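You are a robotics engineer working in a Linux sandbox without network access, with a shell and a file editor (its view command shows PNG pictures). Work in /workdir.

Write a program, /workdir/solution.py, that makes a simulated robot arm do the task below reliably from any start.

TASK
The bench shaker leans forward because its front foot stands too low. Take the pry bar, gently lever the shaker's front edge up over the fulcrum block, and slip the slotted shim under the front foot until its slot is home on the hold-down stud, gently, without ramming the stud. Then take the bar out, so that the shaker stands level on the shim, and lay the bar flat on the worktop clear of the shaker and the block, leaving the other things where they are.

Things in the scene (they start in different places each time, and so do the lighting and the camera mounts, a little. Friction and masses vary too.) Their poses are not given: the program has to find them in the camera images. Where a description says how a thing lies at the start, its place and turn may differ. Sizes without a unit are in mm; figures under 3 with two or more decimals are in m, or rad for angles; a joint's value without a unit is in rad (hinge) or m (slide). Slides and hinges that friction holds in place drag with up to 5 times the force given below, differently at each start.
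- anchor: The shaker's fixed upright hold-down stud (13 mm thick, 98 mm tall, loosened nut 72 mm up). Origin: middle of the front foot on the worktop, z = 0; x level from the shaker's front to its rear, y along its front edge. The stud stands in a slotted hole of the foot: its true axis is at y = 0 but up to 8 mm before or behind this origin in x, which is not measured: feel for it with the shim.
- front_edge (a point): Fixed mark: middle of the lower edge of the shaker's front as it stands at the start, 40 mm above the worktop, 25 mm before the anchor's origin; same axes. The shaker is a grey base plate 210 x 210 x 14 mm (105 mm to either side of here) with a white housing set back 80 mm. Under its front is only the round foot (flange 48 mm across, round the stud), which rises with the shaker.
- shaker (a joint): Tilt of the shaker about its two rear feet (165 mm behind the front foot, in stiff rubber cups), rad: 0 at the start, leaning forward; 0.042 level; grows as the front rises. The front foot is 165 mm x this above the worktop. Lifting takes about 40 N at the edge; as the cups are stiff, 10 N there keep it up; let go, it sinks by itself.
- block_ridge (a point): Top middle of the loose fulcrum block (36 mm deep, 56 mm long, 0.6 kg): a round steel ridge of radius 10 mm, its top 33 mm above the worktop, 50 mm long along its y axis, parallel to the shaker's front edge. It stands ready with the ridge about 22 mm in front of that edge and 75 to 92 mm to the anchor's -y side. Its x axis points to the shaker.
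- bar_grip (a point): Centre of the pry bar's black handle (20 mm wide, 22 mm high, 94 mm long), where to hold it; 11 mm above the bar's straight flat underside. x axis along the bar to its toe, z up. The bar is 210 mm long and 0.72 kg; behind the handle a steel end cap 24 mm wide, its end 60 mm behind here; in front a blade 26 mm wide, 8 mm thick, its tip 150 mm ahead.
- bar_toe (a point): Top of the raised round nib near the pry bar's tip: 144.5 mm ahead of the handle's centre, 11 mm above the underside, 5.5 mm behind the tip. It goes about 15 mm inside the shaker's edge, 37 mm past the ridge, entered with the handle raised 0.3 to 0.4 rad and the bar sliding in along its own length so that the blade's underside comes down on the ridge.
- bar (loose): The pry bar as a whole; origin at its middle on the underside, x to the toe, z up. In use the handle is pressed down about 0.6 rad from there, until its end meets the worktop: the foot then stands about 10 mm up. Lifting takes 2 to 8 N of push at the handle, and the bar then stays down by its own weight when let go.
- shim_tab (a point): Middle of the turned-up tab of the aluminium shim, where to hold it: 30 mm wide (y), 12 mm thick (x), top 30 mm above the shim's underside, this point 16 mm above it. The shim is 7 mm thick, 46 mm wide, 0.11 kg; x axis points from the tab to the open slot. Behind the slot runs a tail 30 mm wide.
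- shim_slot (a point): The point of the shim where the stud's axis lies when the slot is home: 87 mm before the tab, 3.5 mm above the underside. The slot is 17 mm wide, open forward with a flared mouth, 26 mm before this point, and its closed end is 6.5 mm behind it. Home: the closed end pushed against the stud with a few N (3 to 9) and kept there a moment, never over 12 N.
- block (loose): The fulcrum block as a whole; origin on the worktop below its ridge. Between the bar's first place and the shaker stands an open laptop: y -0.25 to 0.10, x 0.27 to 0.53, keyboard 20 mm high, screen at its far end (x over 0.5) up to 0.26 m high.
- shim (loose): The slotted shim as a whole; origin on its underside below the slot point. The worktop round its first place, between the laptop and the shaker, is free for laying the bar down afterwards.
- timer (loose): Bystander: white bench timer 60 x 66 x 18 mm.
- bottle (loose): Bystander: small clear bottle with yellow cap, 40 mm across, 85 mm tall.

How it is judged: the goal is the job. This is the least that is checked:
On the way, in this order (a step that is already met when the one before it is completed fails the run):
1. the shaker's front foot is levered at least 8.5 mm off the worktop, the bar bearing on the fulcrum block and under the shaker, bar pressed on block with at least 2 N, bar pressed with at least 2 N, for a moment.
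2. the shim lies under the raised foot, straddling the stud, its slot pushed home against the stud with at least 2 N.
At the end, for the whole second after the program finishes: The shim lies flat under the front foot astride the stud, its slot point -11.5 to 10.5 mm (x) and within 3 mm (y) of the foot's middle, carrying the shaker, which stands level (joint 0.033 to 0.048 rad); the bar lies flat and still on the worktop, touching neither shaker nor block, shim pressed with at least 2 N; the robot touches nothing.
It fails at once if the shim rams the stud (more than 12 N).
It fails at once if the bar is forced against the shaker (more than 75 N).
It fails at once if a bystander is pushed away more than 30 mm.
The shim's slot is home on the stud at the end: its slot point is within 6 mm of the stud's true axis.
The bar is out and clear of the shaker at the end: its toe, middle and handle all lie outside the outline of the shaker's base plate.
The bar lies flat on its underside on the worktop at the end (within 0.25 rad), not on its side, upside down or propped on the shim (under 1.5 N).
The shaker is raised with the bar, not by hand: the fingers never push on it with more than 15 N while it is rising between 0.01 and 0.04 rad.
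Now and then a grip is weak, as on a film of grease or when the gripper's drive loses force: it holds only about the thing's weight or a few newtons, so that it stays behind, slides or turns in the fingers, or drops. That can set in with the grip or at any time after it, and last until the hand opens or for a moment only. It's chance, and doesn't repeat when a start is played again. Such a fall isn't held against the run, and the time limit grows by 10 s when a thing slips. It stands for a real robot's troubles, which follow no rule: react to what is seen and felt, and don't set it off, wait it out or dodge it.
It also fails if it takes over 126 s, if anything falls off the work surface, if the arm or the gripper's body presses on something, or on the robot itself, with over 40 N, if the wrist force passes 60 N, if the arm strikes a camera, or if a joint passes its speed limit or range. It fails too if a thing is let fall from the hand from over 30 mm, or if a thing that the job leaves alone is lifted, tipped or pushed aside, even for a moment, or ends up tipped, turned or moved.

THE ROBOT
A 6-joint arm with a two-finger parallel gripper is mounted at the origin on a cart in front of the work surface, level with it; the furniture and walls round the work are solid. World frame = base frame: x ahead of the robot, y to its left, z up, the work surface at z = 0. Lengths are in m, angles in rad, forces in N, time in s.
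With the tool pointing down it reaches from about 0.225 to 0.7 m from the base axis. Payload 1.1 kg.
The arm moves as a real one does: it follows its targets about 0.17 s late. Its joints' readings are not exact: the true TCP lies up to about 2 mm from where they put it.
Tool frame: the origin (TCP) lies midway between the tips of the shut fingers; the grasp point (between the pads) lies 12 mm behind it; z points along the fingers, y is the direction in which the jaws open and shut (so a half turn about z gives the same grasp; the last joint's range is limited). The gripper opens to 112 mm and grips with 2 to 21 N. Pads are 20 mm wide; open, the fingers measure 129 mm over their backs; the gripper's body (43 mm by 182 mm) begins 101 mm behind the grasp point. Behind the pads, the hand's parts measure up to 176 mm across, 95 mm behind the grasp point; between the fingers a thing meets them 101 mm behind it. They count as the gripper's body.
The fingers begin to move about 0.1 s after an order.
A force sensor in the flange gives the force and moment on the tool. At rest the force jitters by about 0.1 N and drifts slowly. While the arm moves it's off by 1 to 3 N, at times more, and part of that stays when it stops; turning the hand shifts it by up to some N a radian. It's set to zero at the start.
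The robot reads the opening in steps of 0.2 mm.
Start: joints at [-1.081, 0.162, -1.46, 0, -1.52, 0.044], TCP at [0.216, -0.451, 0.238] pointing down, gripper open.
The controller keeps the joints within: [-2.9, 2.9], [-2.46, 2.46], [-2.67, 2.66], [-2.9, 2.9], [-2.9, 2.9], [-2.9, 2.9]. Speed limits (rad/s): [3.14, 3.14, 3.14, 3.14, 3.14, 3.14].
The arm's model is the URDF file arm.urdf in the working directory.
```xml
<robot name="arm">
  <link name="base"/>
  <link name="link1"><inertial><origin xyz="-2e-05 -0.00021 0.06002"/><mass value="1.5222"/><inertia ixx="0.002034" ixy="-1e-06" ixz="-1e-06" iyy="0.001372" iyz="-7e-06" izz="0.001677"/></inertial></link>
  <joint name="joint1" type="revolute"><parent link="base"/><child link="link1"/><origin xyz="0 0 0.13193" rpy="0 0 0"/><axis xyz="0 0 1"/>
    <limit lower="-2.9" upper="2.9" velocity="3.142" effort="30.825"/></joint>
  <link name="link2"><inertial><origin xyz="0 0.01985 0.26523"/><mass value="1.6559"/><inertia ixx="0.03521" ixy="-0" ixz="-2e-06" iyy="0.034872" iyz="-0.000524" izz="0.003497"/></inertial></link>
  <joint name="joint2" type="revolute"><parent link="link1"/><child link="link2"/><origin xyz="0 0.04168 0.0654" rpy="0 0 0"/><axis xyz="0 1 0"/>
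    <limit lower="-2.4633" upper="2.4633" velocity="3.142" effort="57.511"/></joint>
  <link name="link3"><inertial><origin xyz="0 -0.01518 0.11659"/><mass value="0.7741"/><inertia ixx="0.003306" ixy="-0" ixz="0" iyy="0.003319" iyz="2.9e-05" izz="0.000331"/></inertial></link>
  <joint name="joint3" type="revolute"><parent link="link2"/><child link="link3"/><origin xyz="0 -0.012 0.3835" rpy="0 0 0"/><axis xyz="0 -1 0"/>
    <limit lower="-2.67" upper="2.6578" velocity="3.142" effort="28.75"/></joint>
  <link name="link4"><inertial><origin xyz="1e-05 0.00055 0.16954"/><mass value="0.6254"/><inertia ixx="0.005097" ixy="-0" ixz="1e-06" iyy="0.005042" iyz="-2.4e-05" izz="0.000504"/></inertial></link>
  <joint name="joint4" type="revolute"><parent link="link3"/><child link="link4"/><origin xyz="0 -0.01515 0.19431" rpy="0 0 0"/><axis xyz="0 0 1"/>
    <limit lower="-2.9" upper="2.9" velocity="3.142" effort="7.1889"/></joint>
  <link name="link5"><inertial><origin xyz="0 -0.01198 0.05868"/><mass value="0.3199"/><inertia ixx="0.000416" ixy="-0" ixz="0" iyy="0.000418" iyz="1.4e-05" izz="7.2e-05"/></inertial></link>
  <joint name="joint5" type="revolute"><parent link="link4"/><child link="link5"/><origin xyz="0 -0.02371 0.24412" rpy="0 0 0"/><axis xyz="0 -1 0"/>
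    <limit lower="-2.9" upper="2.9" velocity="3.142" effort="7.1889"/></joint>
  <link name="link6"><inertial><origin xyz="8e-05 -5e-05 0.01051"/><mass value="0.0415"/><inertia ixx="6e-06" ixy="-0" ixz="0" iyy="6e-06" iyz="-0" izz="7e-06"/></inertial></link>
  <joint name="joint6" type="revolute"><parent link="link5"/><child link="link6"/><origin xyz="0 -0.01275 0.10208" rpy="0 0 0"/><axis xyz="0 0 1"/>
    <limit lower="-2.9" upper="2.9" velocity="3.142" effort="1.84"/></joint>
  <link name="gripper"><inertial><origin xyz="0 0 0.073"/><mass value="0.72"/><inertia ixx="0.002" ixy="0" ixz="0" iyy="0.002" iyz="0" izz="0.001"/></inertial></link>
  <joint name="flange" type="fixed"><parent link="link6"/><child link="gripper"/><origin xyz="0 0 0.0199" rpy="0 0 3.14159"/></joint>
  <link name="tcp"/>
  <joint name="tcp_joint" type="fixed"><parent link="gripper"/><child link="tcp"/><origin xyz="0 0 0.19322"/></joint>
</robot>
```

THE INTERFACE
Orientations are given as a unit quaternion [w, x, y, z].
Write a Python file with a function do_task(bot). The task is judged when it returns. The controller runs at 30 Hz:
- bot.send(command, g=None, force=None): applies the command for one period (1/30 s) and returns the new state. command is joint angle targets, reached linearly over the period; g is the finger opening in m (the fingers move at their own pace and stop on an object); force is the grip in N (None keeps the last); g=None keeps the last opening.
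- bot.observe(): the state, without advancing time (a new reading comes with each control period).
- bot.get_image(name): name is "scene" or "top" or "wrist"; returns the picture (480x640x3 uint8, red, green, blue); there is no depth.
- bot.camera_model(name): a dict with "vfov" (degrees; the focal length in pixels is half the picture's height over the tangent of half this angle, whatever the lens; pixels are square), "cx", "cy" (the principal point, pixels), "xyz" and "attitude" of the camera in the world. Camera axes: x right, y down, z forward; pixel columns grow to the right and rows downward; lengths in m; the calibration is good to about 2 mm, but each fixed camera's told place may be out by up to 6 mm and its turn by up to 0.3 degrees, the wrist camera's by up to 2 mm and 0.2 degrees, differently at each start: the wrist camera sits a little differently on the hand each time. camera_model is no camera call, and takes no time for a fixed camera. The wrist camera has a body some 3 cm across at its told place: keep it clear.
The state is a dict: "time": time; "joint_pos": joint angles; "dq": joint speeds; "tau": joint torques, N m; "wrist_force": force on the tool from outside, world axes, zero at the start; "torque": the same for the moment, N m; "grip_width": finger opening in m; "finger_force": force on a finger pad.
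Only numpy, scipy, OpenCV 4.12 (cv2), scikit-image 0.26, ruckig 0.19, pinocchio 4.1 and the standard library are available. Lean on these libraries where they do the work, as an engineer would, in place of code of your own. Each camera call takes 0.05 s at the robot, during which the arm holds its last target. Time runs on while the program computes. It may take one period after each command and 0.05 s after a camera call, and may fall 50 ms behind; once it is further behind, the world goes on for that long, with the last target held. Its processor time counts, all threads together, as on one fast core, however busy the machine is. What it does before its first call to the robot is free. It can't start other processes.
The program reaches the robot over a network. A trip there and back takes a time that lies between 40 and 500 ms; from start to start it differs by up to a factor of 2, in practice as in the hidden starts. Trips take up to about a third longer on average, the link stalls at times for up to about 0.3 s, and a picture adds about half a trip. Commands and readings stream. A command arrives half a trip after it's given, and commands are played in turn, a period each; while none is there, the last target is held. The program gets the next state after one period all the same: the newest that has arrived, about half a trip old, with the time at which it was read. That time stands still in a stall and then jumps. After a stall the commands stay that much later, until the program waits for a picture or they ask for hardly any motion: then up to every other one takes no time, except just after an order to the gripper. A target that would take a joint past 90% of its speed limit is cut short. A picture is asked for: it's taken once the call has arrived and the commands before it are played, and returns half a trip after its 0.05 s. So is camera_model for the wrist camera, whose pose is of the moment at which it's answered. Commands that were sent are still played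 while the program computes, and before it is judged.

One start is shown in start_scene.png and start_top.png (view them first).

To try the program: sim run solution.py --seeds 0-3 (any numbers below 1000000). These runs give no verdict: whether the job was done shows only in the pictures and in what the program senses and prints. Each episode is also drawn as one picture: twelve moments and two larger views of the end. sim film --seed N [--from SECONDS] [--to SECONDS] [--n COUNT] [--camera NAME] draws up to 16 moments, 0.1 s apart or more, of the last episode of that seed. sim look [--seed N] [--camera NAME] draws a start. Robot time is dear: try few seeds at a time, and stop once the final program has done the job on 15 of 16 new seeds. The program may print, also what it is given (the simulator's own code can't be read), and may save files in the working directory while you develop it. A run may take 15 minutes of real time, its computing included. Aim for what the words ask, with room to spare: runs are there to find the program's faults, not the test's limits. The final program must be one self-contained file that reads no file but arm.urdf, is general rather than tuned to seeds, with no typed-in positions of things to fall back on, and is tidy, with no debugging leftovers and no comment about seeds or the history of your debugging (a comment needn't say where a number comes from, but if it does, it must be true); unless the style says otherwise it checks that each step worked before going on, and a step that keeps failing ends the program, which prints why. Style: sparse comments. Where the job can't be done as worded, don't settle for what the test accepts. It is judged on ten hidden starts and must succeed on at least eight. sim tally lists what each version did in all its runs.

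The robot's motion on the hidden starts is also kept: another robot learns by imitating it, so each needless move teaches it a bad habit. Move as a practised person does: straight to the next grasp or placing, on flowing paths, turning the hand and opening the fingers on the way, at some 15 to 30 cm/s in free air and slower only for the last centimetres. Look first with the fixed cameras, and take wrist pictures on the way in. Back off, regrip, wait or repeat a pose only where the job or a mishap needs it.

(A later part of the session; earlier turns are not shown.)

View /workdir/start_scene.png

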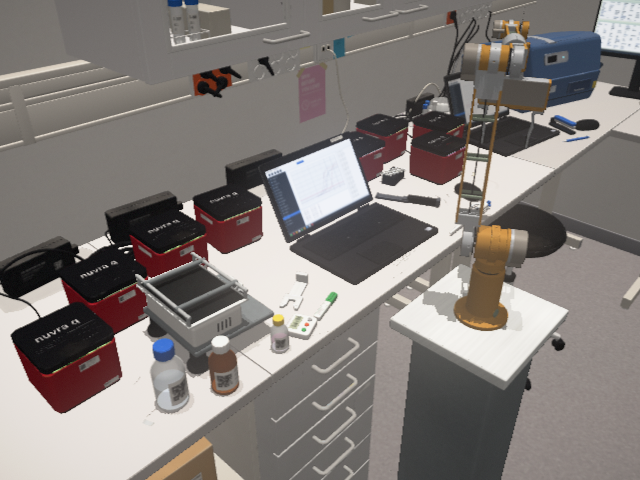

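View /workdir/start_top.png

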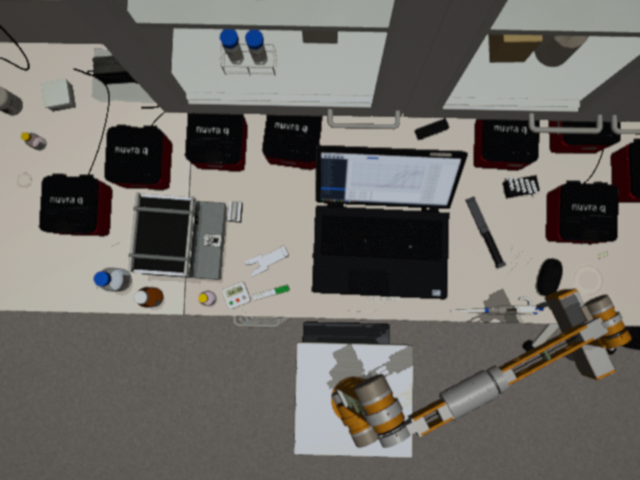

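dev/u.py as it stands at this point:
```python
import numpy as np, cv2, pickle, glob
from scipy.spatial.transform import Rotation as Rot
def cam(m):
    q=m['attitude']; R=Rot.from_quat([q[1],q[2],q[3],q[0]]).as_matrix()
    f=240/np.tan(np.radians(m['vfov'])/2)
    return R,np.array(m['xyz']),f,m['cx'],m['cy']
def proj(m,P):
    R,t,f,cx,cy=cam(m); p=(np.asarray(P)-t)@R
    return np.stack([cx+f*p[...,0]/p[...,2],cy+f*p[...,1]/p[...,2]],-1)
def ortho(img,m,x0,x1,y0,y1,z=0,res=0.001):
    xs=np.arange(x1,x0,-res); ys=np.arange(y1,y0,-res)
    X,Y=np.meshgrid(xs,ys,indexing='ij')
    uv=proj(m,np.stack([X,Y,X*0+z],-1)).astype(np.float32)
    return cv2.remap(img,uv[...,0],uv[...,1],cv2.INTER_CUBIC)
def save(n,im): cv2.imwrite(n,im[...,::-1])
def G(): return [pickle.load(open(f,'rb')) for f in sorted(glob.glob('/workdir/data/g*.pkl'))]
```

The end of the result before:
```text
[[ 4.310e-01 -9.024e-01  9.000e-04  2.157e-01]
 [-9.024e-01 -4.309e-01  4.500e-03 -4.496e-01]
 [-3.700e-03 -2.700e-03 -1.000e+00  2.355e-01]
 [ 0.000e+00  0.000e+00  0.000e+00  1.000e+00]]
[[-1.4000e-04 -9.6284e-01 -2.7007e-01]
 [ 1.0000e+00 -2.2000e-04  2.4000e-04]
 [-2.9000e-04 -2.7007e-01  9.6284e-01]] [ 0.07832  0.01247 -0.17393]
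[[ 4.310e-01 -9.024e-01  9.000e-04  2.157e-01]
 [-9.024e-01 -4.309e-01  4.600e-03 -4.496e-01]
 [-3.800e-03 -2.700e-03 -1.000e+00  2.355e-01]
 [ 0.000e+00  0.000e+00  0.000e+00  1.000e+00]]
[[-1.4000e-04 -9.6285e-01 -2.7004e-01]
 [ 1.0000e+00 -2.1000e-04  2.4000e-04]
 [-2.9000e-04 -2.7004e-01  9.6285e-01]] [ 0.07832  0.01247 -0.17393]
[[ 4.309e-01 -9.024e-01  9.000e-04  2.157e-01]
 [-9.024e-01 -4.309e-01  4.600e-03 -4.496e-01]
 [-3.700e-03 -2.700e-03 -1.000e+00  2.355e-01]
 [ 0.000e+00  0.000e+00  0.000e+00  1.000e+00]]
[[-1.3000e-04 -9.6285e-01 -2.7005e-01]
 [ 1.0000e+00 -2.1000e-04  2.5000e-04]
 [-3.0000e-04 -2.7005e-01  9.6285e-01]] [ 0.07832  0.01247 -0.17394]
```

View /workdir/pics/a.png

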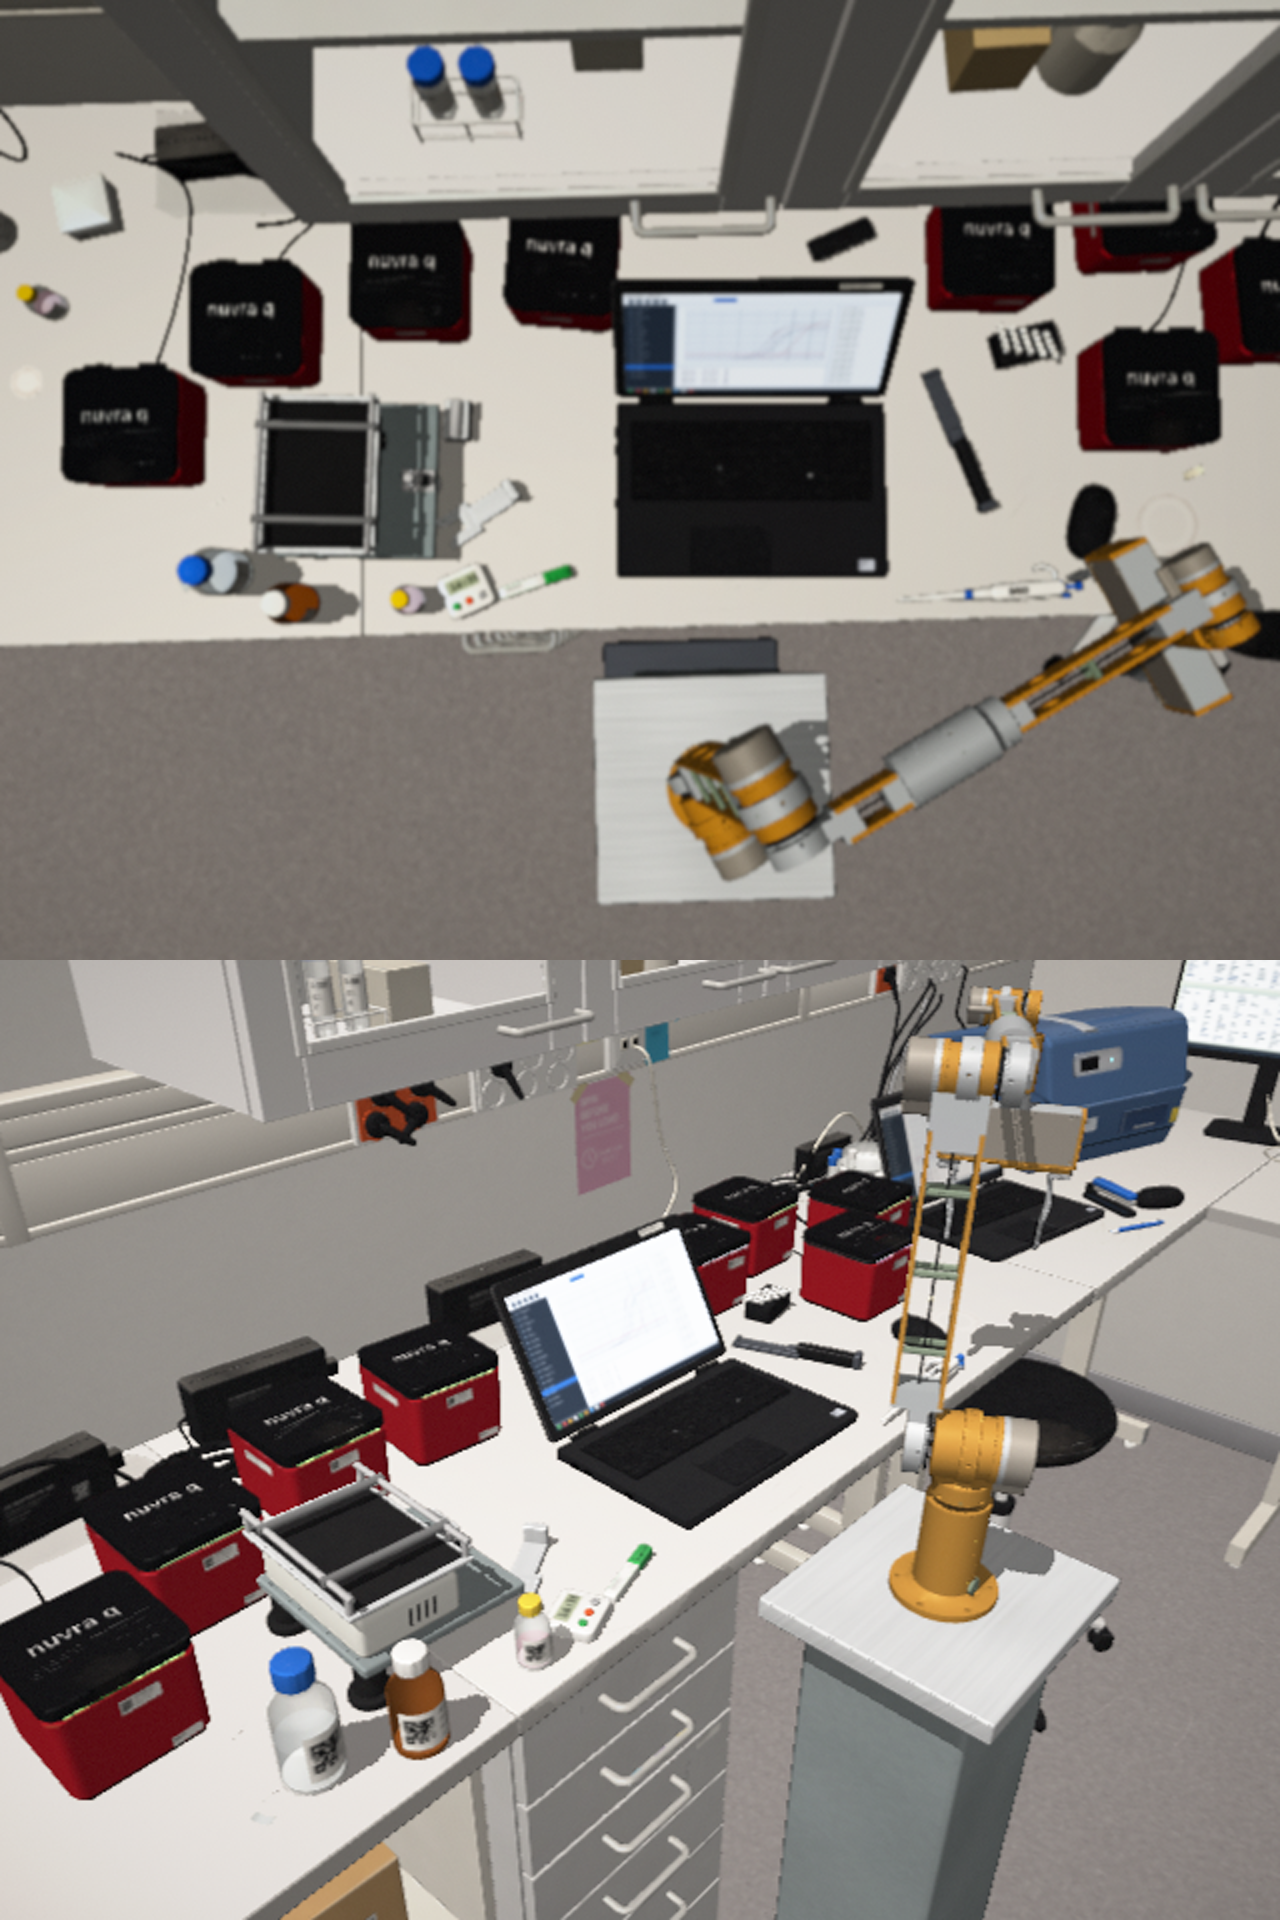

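```bash
cd /workdir/dev; cat >> u.py <<'E'
def ray(m,uv):
    R,t,f,cx,cy=cam(m); d=R@np.array([(uv[0]-cx)/f,(uv[1]-cy)/f,1]); return t,d/np.linalg.norm(d)
def tri(obs):
    A=np.zeros((3,3));b=np.zeros(3)
    for m,uv in obs:
        t,d=ray(m,uv);P=np.eye(3)-np.outer(d,d);A+=P;b+=P@t
    X=np.linalg.solve(A,b); return X.round(4),[(proj(m,X)-uv).round(1) for m,uv in obs]
E
python3 -c "
from u import *
d=G()[1];T,S=d['top_m'],d['scene_m']
f=lambda a,b:print(tri([(T,np.array(a)/2),(S,(np.array(b)-[0,960])/2)]))
f((638,230),(505,1033));f((772,228),(590,1017));f((312,222),(265,1120));f((615,282),(492,1285));f((912,280),(685,1217));f((618,575),(690,1523));f((887,575),(857,1413));f((375,397),(362,1468));f((372,552),(470,1548))
"
```

```text
(array([0.6167, 0.0821, 0.5366]), [array([-1.7, -1.7]), array([1.9, 0.4])])
(array([ 0.6116, -0.0494,  0.5353]), [array([0.1, 0.1]), array([-0.1, -0. ])])
(array([0.6427, 0.4014, 0.5009]), [array([0.1, 0.1]), array([-0.1, -0. ])])
(array([0.6512, 0.1099, 0.2115]), [array([0.3, 0.3]), array([-0.3, -0.1])])
(array([ 0.6389, -0.2627,  0.2022]), [array([2.2, 2.6]), array([-2.7, -0.2])])
(array([0.2931, 0.1209, 0.001 ]), [array([0.7, 0.9]), array([-1.3, -0.1])])
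(array([ 0.2842, -0.249 , -0.001 ]), [array([0.1, 0.2]), array([-0.2,  0. ])])
(array([0.5298, 0.425 , 0.1296]), [array([0.9, 0.7]), array([-1.3, -0.2])])
(array([0.3309, 0.4331, 0.1225]), [array([0.4, 0.3]), array([-0.6, -0.1])])
```

```bash
cd /workdir; cat > dev/ex1.py <<'E'
import numpy as np, pickle, os, pinocchio as pin
from scipy.spatial.transform import Rotation as Rot
M=pin.buildModelFromUrdf('arm.urdf'); D=M.createData(); F=M.getFrameId('tcp')
def fk(q):
    pin.framesForwardKinematics(M,D,q); return D.oMf[F].homogeneous.copy()
def ik(T,q):
    q=q.copy()
    for _ in range(40):
        C=fk(q); e=np.r_[T[:3,3]-C[:3,3],pin.log3(T[:3,:3]@C[:3,:3].T)]
        if abs(e).max()<1e-6:break
        J=pin.computeFrameJacobian(M,D,q,F,pin.LOCAL_WORLD_ALIGNED)
        q+=np.linalg.solve(J.T@J+1e-6*np.eye(6),J.T@e)
    return q
def pose(x,y,z,yaw,tilt):
    T=np.eye(4);T[:3,:3]=Rot.from_euler('ZYX',[yaw,-tilt,np.pi]).as_matrix();T[:3,3]=x,y,z;return T
def do_task(bot):
    s=bot.observe(); q=s['joint_pos'].copy(); T=fk(q)
    cur=np.r_[T[:3,3],np.arctan2(T[1,0],T[0,0]),0]
    out={'top':bot.get_image('top'),'top_m':bot.camera_model('top'),'w':[],'log':[]}
    for tg,dur,g,pic in [((0.40,-0.35,0.12,0.15,0.12),1.6,0.05,1),((0.38,0,0.16,0.8,0.12),1.6,.05,0),((0.47,0.25,0.12,1.57,0.3),1.6,.02,1),((0.52,0.26,0.10,1.57,0.0),1,.02,1),((0.38,0.22,0.10,1.9,0.0),1.2,.06,1),((0.43,0.27,0.06,1.57,0.1),1.2,.03,1)]:
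        tg=np.array(tg); n=int(dur*30)
        for i in range(1,n+13):
            u=min(i/n,1); u=u**3*(10-15*u+6*u*u)
            q=ik(pose(*(cur+(tg-cur)*u)),q); s=bot.send(q,g=g); out['log'].append((q,s))
        cur=tg
        if pic:
            im=bot.get_image('wrist'); s=bot.observe(); out['w'].append((im,bot.camera_model('wrist'),s)); print(fk(s['joint_pos'])[:3,3]-tg[:3],s['wrist_force'],s['torque'],s['time'])
    pickle.dump(out,open('data/e%d.pkl'%os.getpid(),'wb'))
E
sim run dev/ex1.py --seeds 1; sim run dev/ex1.py --seeds 5-6; cd dev; python3 -c "
from u import *
for k,f in enumerate(sorted(glob.glob('../data/e*.pkl'))):
    d=pickle.load(open(f,'rb')); w=[x[0] for x in d['w']]+[d['top']]
    save('../pics/e%d.png'%k,np.vstack([np.hstack(w[:3]),np.hstack(w[3:])]))
"
```

View /workdir/pics/e0.png

View /workdir/pics/e1.png

View /workdir/pics/e2.png

```text
seed 1: ran (15.62 s)
  peaks (forces smoothed over 0.04 s; joint_speed as a share of its limit): {'wrist_N': 1.11, 'joint_speed': 0.37}
  printed:
    [ 3.73771302e-05  4.48478404e-04 -7.81272575e-05] [0.89669317 5.06244025 0.61627317] [-0.00082291  0.05373195  0.08608023] 2.7083
    [ 5.04769286e-04 -1.11571659e-03 -5.03648956e-06] [-3.67469609  6.34665233  1.42483861] [-0.15165831 -0.01071121  0.07642192] 7.3667
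    [-1.58257833e-04  5.11670369e-04  5.69892484e-05] [-3.672057    7.86603566  0.11671486] [0.03866899 0.00590449 0.08358451] 9.4417
    [ 2.89555886e-05 -1.30568058e-04 -1.62448298e-05] [-4.25612066  7.02578885 -0.04293096] [0.03368674 0.02314954 0.07583669] 11.7083
    [ 1.25111046e-04 -1.92762087e-04  5.56135543e-05] [-3.41179574  7.41729374  0.48328003] [-0.03134797  0.00341425  0.09181525] 13.95
seed 1 drawn, picture: /workdir/pics/film_9_1.png
1 run
seed 5: ran (17.36 s)
  peaks (forces smoothed over 0.04 s; joint_speed as a share of its limit): {'wrist_N': 1.08, 'joint_speed': 0.37}
  printed:
    [ 6.14049698e-05  3.19750804e-04 -5.98397841e-05] [-1.92750974 -3.12680525 -0.48326086] [-0.19372417  0.19378952  0.11456459] 3.0
    [ 3.61249329e-04 -7.52980440e-04  1.40399485e-05] [ 0.46950202 -6.26870295 -1.23904423] [-0.57425953 -0.06645282  0.21463601] 8.0333
    [-1.22398314e-04  4.30367327e-04  4.78468833e-05] [ 0.72443238 -5.14994943 -0.26757486] [-0.30760655 -0.05961547  0.18970541] 10.375
    [ 2.58901306e-05 -1.03544230e-04 -4.21756485e-06] [ 1.67737923 -4.96245912  0.13814154] [-0.31020221 -0.09049723  0.17084667] 12.8917
    [ 9.37995860e-05 -1.42700423e-04  2.55042092e-05] [ 0.01196084 -5.61739753 -0.15017294] [-0.41689632 -0.01997929  0.20148181] 15.5333
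seed 6: ran (15.33 s)
  peaks (forces smoothed over 0.04 s; joint_speed as a share of its limit): {'wrist_N': 2.05, 'joint_speed': 0.36}
  printed:
    [-0.00040759  0.00063876 -0.00011026] [-4.23535052 -0.96815652 -0.13642324] [-0.02810432  0.19064543 -0.1201618 ] 2.6417
    [ 5.25275979e-04 -1.14779125e-03 -2.12695231e-06] [-4.86083328 -5.31314835 -0.72345497] [-0.34222696  0.18476252 -0.21217594] 7.2417
    [-1.44077056e-04  5.80036586e-04  9.23363868e-05] [-4.39787101 -5.68594217 -0.03562582] [-0.18097291  0.13080527 -0.25679466] 9.25
    [-9.47471646e-05  1.23540941e-04 -9.85495647e-06] [-3.47033193 -6.74042816  0.25823529] [-0.21017593  0.07497195 -0.27049731] 11.475
    [ 2.40830270e-04 -4.37500467e-04  9.44252038e-05] [-4.4517015  -6.16655979 -0.1134862 ] [-0.24844187  0.14361865 -0.25790352] 13.675
seed 5 drawn, picture: /workdir/pics/film_11_5.png
seed 6 drawn, picture: /workdir/pics/film_11_6.png
2 run
```

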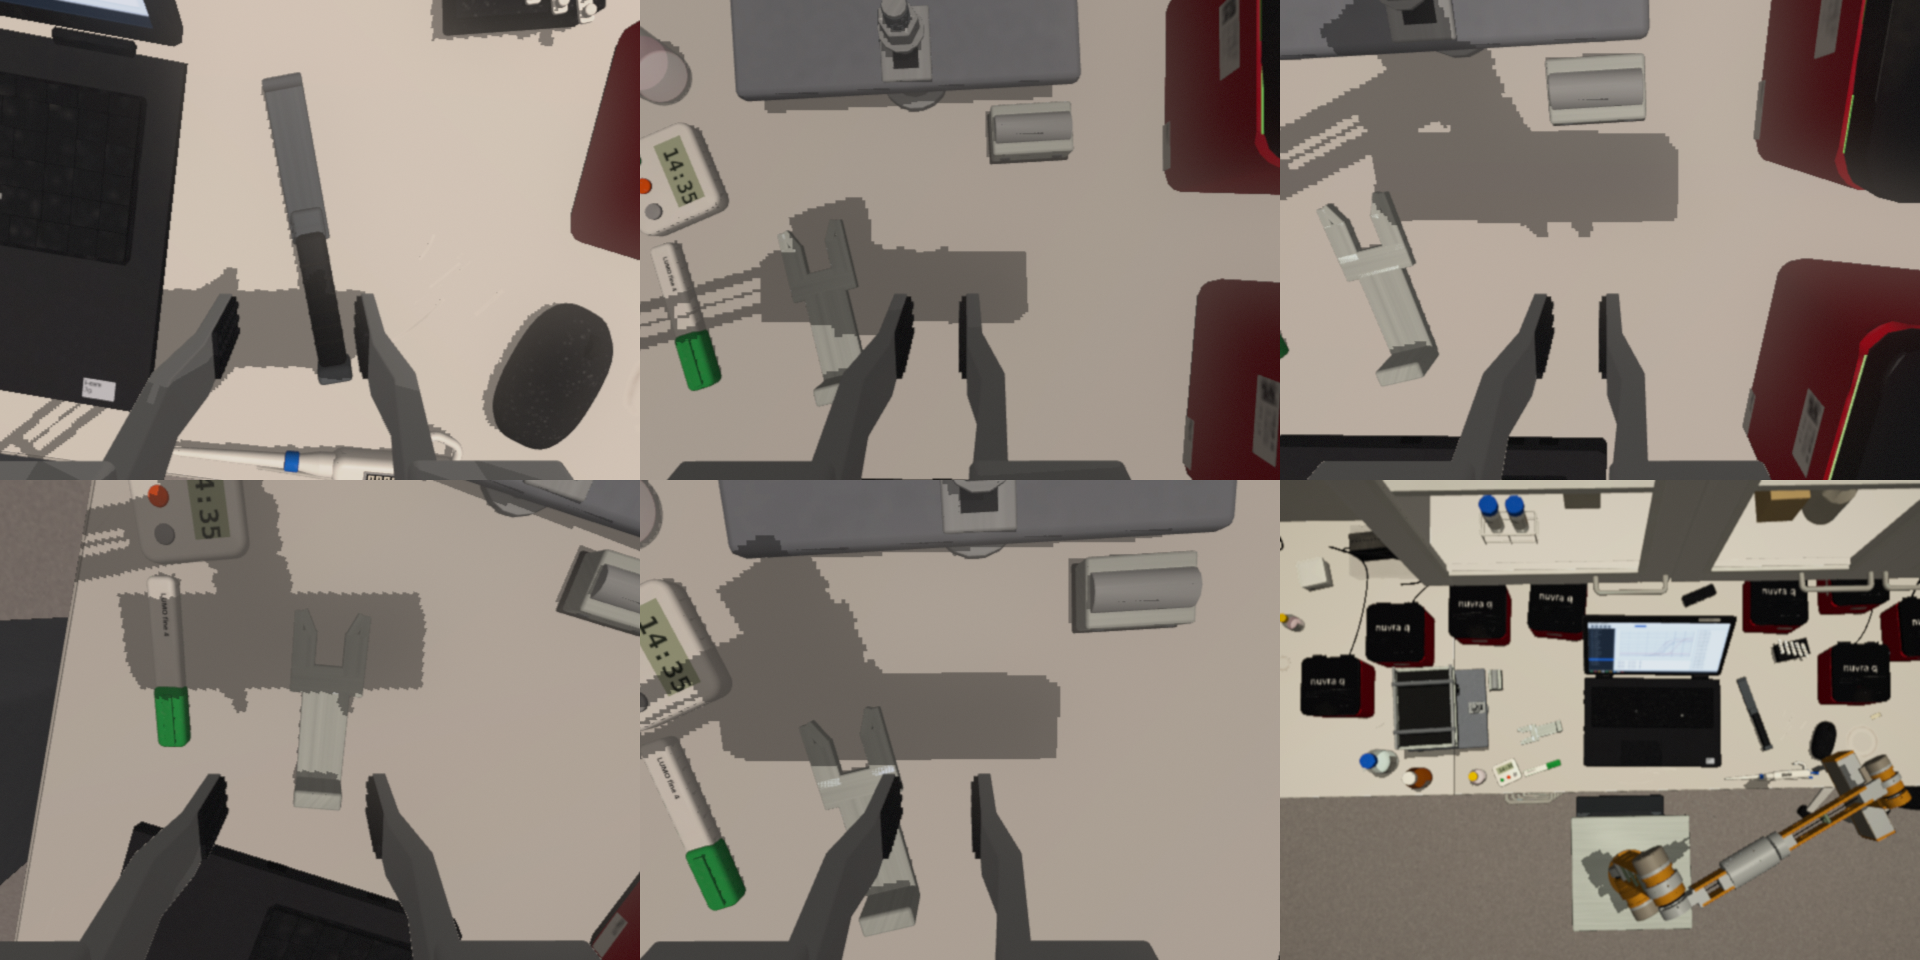

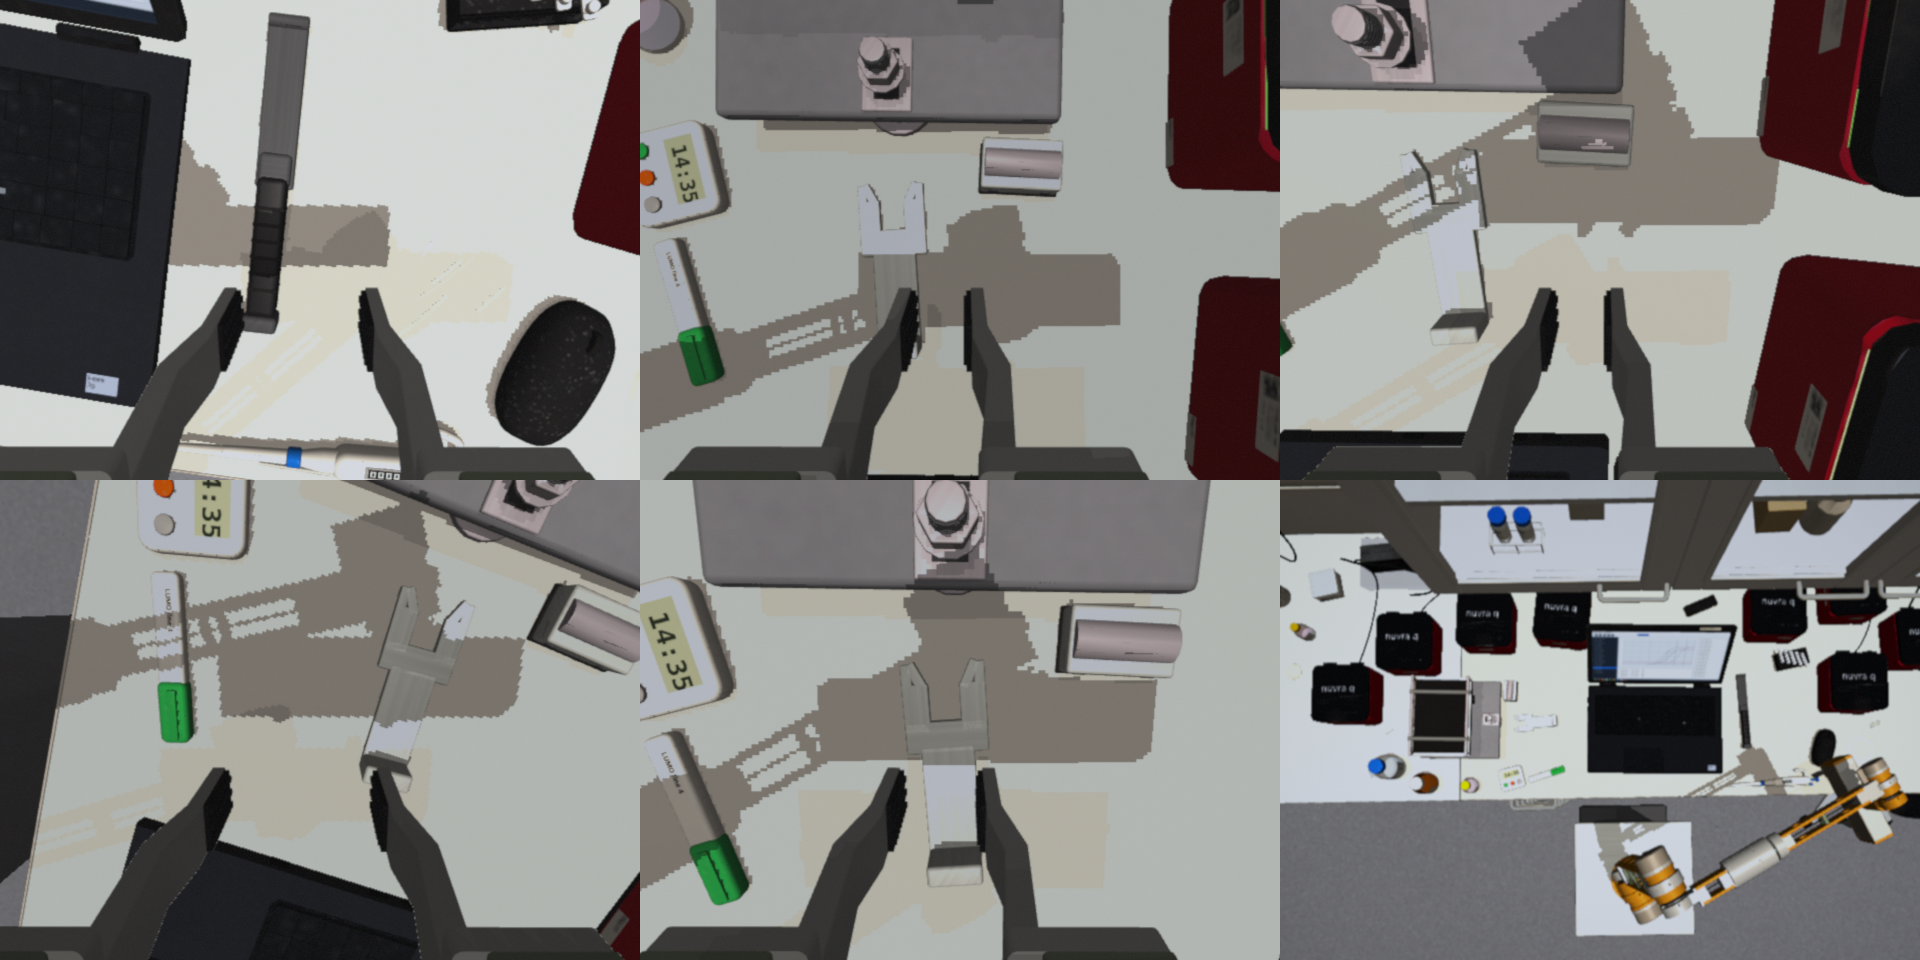

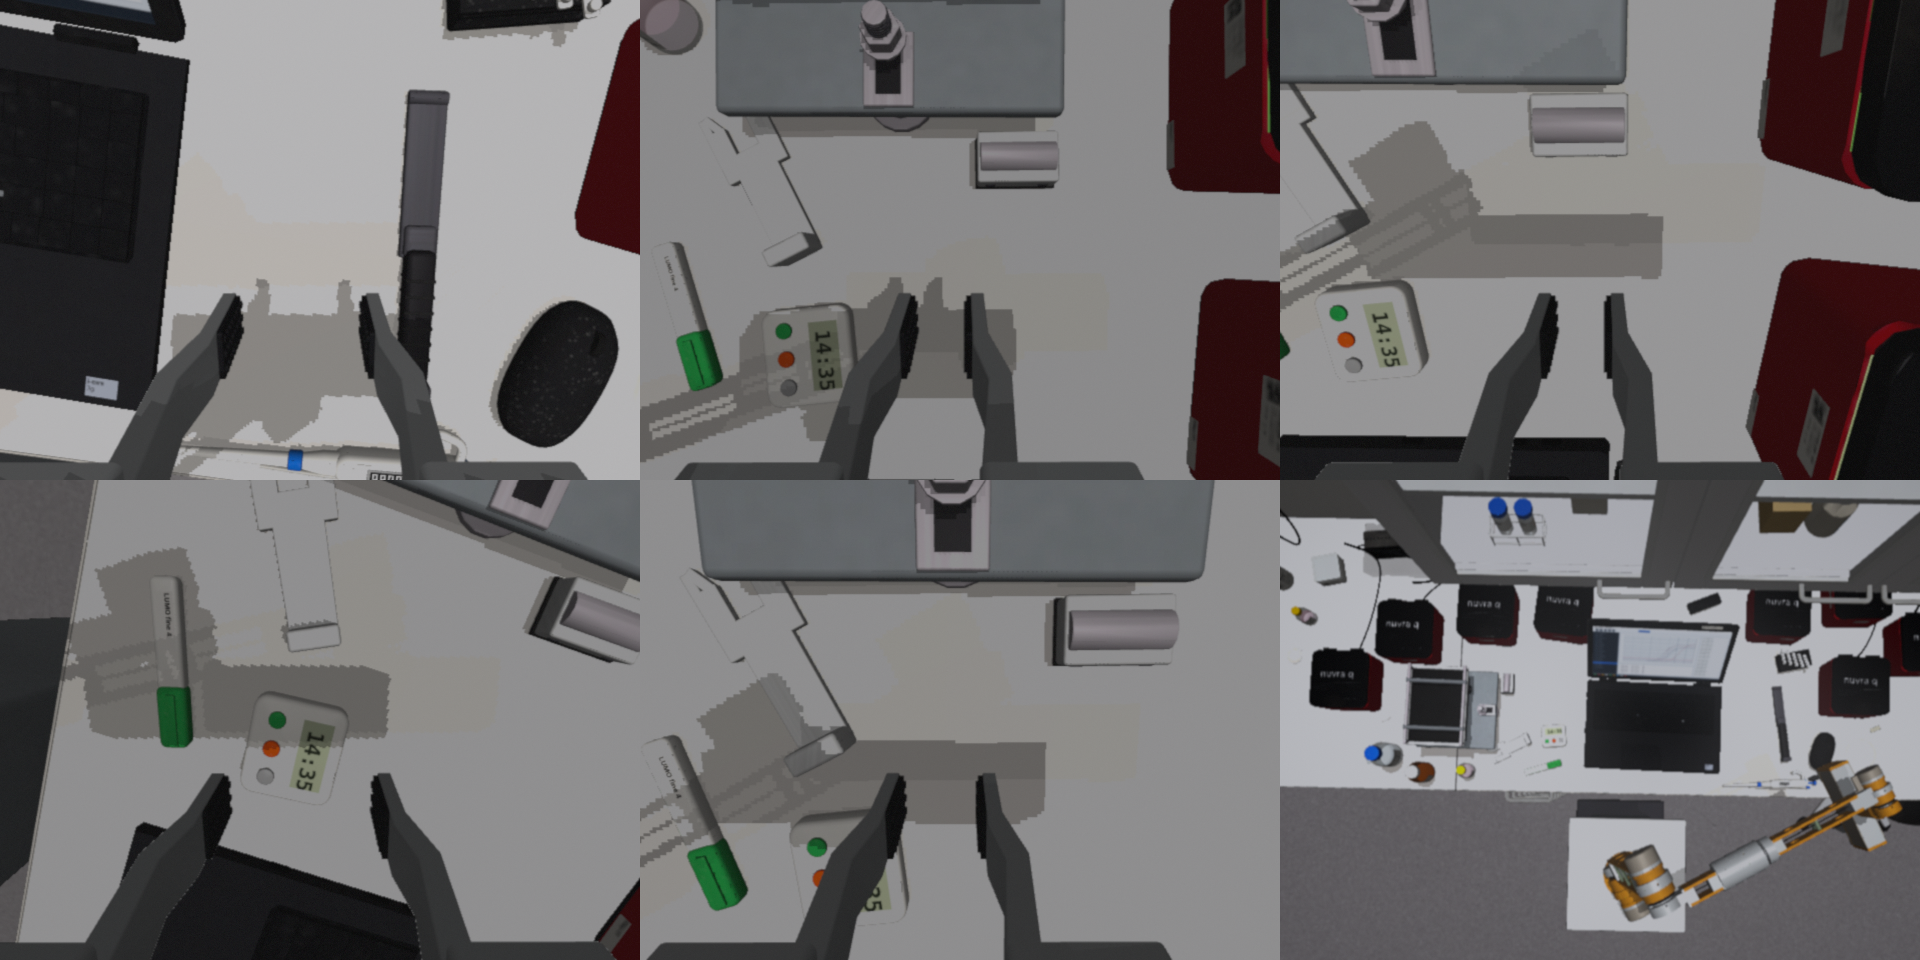

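```bash
cd /workdir/dev; cat >> u.py <<'E'
def E(): return [pickle.load(open(f,'rb')) for f in sorted(glob.glob('/workdir/data/e*.pkl'))]
def ortho2(img,m,c,yaw,xr,yr,z,res):
    xs=np.arange(xr[1],xr[0],-res); ys=np.arange(yr[1],yr[0],-res)
    X,Y=np.meshgrid(xs,ys,indexing='ij'); co,si=np.cos(yaw),np.sin(yaw)
    uv=proj(m,np.stack([c[0]+co*X-si*Y,c[1]+si*X+co*Y,X*0+z],-1)).astype(np.float32)
    return cv2.remap(img,uv[...,0],uv[...,1],cv2.INTER_CUBIC)
def onz(m,uv,z):
    t,d=ray(m,uv); return t+d*(z-t[2])/d[2]
E
python3 -c "
from u import *
np.set_printoptions(precision=2,suppress=True,linewidth=200)
e=E()
for q,s in e[0]['log'][0:200:3]: print('%.3f'%s['time'],(q-s['joint_pos'])*1e3,s['wrist_force'],'%.4f'%s['grip_width'])
z=lambda im,x,y,w,h,k:cv2.resize(im[y:y+h,x:x+w],None,fx=k,fy=k,interpolation=cv2.INTER_CUBIC)
a=np.hstack([z(e[0]['w'][3][0],260,110,150,240,4),z(e[1]['w'][4][0],230,170,150,240,4),z(e[1]['w'][0][0],210,0,150,240,4)])
b=np.hstack([z(e[2]['w'][1][0],190,0,250,200,4),z(e[1]['w'][4][0],400,40,200,200,4)])
save('../pics/a.png',np.vstack([a,b]))
"
```

View /workdir/pics/a.png

```text
0.300 [ 1.87 -3.1  -3.82 -2.91  4.38  1.93] [-0.16 -0.13  0.  ] 0.1116
0.383 [ 3.98 -3.63 -5.75 -2.93  6.35 -2.35] [ 0.06  0.13 -0.16] 0.1116
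0.492 [ 12.23  -5.66 -13.19  -2.99  14.15 -19.01] [-0.02 -0.24 -0.19] 0.1116
0.583 [ 28.93  -9.28 -27.9   -2.85  29.88 -53.21] [-0.02  0.24 -0.13] 0.1116
0.708 [  54.09  -11.76  -46.3    -1.06   50.34 -107.14] [-0.01  0.06 -0.5 ] 0.1032
0.792 [  86.57  -14.84  -70.      2.28   79.4  -177.72] [-0.53  0.2  -0.04] 0.0927
0.917 [ 115.07  -14.06  -89.94    7.88  108.06 -248.59] [-0.78  0.28  0.03] 0.0762
1.000 [ 142.78   -8.69 -105.42   16.1   136.74 -324.61] [-0.07 -0.32  1.53] 0.0650
1.108 [ 157.67    3.8  -105.84   27.63  154.79 -381.77] [-0.88  0.81 -0.31] 0.0524
1.200 [ 166.59   20.68  -98.14   39.8   168.08 -431.61] [ 0.28  0.9  -0.51] 0.0503
1.292 [ 165.62   39.55  -81.67   50.9   165.98 -461.15] [0.51 0.95 2.14] 0.0501
1.408 [ 145.43   57.77  -53.32   56.63  143.92 -439.71] [ 2.26  2.44 -0.03] 0.0501
1.467 [ 141.49   72.34  -39.12   62.91  136.94 -451.35] [ 1.98  3.63 -0.98] 0.0501
1.617 [  94.86   68.94  -10.97   52.19   91.44 -335.78] [-0.17  5.56 -1.43] 0.0501
1.700 [  71.38   63.15   -1.09   44.24   70.52 -271.63] [ 0.6   3.31 -0.32] 0.0501
1.775 [  52.68   52.77    3.53   35.74   52.73 -208.97] [0.21 4.74 0.16] 0.0501
1.908 [  23.44   31.05    4.93   19.08   27.74 -105.  ] [2.26 5.24 1.56] 0.0501
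2.008 [  9.03  18.32   4.96  10.09  16.33 -50.85] [ 1.58  4.63 -0.13] 0.0501
2.117 [  0.23   9.68   4.92   4.15   9.1  -16.85] [0.97 5.29 0.12] 0.0501
2.217 [-2.21  5.14  4.91  1.66  4.62 -4.16] [ 1.43  4.78 -0.05] 0.0501
2.975 [ 0.11 -0.09  0.    0.02  0.14  0.49] [0.5  5.36 0.18] 0.0501
3.067 [ 2.44 -3.23 -3.35  0.1   0.17 -0.67] [0.6  5.23 0.53] 0.0501
3.158 [ 11.49 -15.45 -16.25   0.39   0.46  -4.61] [0.87 5.24 0.27] 0.0501
3.267 [ 30.47 -40.12 -41.83   0.98   0.67 -11.89] [0.84 5.42 0.33] 0.0501
3.375 [ 61.6  -77.79 -79.69   1.71  -0.06 -21.42] [0.65 5.5  0.4 ] 0.0501
3.475 [ 106.19 -124.09 -124.43    2.17   -3.43  -29.77] [1.64 5.03 0.45] 0.0501
3.567 [ 158.45 -168.15 -162.44    5.04   -9.45  -37.84] [-0.26  3.57 -1.01] 0.0501
3.667 [ 210.44 -202.53 -186.56    0.85  -18.66  -27.53] [ 0.29  4.7  -0.57] 0.0501
3.767 [ 263.35 -222.42 -194.06   -0.61  -30.28  -11.49] [ 1.52  5.29 -0.27] 0.0501
3.867 [ 309.46 -223.38 -183.17   -2.8   -40.12   13.56] [ 0.18  4.87 -1.1 ] 0.0501
3.967 [ 340.76 -205.56 -157.03   -5.13  -46.25   40.7 ] [-0.22  5.72 -3.15] 0.0501
4.075 [ 344.06 -168.98 -118.61   -7.26  -46.36   63.76] [0.21 6.59 0.36] 0.0501
4.167 [ 335.66 -136.46  -87.77   -8.99  -44.05   77.02] [0.17 6.02 0.43] 0.0501
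4.258 [ 305.08 -101.86  -59.15   -9.43  -38.     79.44] [0.69 4.16 0.65] 0.0501
4.358 [243.85 -66.19 -33.98  -8.95 -28.8   68.58] [2.39 6.46 3.02] 0.0501
4.475 [159.54 -34.4  -15.23  -6.89 -17.97  48.63] [0.04 7.07 1.1 ] 0.0501
4.575 [ 94.44 -16.91  -6.94  -5.27 -10.61  32.02] [1.08 6.8  1.94] 0.0501
4.667 [49.51 -7.49 -3.39 -4.07 -5.94 20.92] [ 0.4   6.36 -0.28] 0.0501
4.775 [16.7  -1.91 -1.82 -2.79 -2.6   9.96] [-0.25  6.96  1.01] 0.0501
4.858 [ 4.99 -0.35 -1.14 -1.6  -1.24  5.  ] [-0.19  7.24  0.82] 0.0501
4.950 [ 0.63  0.08 -0.6  -0.79 -0.55  2.4 ] [-0.56  6.31  0.55] 0.0501
5.058 [ 2.56  1.05  0.04  0.46  0.9  -0.34] [-0.46  6.64  0.89] 0.0501
5.158 [12.95  4.89  1.51  3.86  5.44 -6.67] [-0.3   6.43  0.57] 0.0501
5.267 [ 33.78  13.38   4.85  10.66  14.51 -19.32] [-0.48  6.88  0.71] 0.0501
5.367 [ 65.1   28.32  11.4   21.54  28.31 -40.01] [-0.33  6.72  0.92] 0.0426
5.467 [104.28  51.31  23.02  36.49  44.87 -68.56] [-0.71  6.68  0.77] 0.0301
5.558 [ 141.01   80.69   41.42   52.97   60.74 -108.76] [0.85 6.31 1.01] 0.0217
5.675 [ 167.2   113.19   66.96   70.33   72.24 -146.03] [-0.58  5.9   0.26] 0.0200
5.775 [ 181.88  147.16   94.36   85.75   76.3  -183.54] [-1.28  7.4   0.25] 0.0200
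5.875 [ 183.29  177.74  123.27   98.19   71.43 -216.29] [-1.43  6.57  0.77] 0.0200
5.958 [ 180.37  205.06  152.52  108.21   61.34 -244.22] [-2.88  6.35 -0.54] 0.0200
6.067 [ 157.44  211.28  168.52  106.2    41.11 -245.99] [-0.9   5.34  2.9 ] 0.0200
6.175 [ 128.77  200.02  169.69   96.05   20.41 -227.81] [-2.55  6.85  1.23] 0.0200
6.233 [ 117.16  197.79  173.9    92.22    9.33 -221.21] [-3.07  8.7   1.19] 0.0200
6.367 [  74.11  144.92  134.38   64.79   -4.16 -155.21] [-3.42  7.39 -0.51] 0.0200
6.475 [  43.4    98.99   95.52   42.72   -7.57 -101.65] [-2.07  6.46 -0.24] 0.0200
6.567 [ 24.41  62.8   62.9   26.74  -7.7  -62.59] [-3.7   7.78  1.19] 0.0200
6.658 [ 10.78  34.76  36.66  14.74  -5.66 -33.15] [-3.72  6.2   0.72] 0.0200
6.742 [  3.37  17.44  19.59   7.45  -3.35 -16.01] [-3.21  5.83  1.76] 0.0200
6.858 [-0.64  5.12  6.45  2.67 -1.27 -3.93] [-3.11  7.63  0.88] 0.0200
7.625 [0.58 0.09 0.1  0.08 0.01 0.36] [-3.48  6.72  1.06] 0.0200
7.742 [ 3.19  3.64  4.22 -6.27 -1.14  5.94] [-3.34  6.38  1.52] 0.0200
7.842 [ 13.77  16.64  19.23 -28.8   -5.51  25.8 ] [-3.47  6.66  1.31] 0.0200
7.933 [ 32.71  41.02  47.03 -69.19 -14.96  60.96] [-3.26  6.49  1.43] 0.0200
8.042 [  56.56   74.29   84.37 -121.28  -30.19  104.44] [-3.77  6.28  1.25] 0.0200
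8.125 [  79.96  110.    123.81 -170.32  -49.97  144.36] [-3.05  6.53  1.33] 0.0200
8.217 [  93.47  138.02  154.11 -202.12  -69.43  167.33] [-3.55  7.35  0.1 ] 0.0200
```

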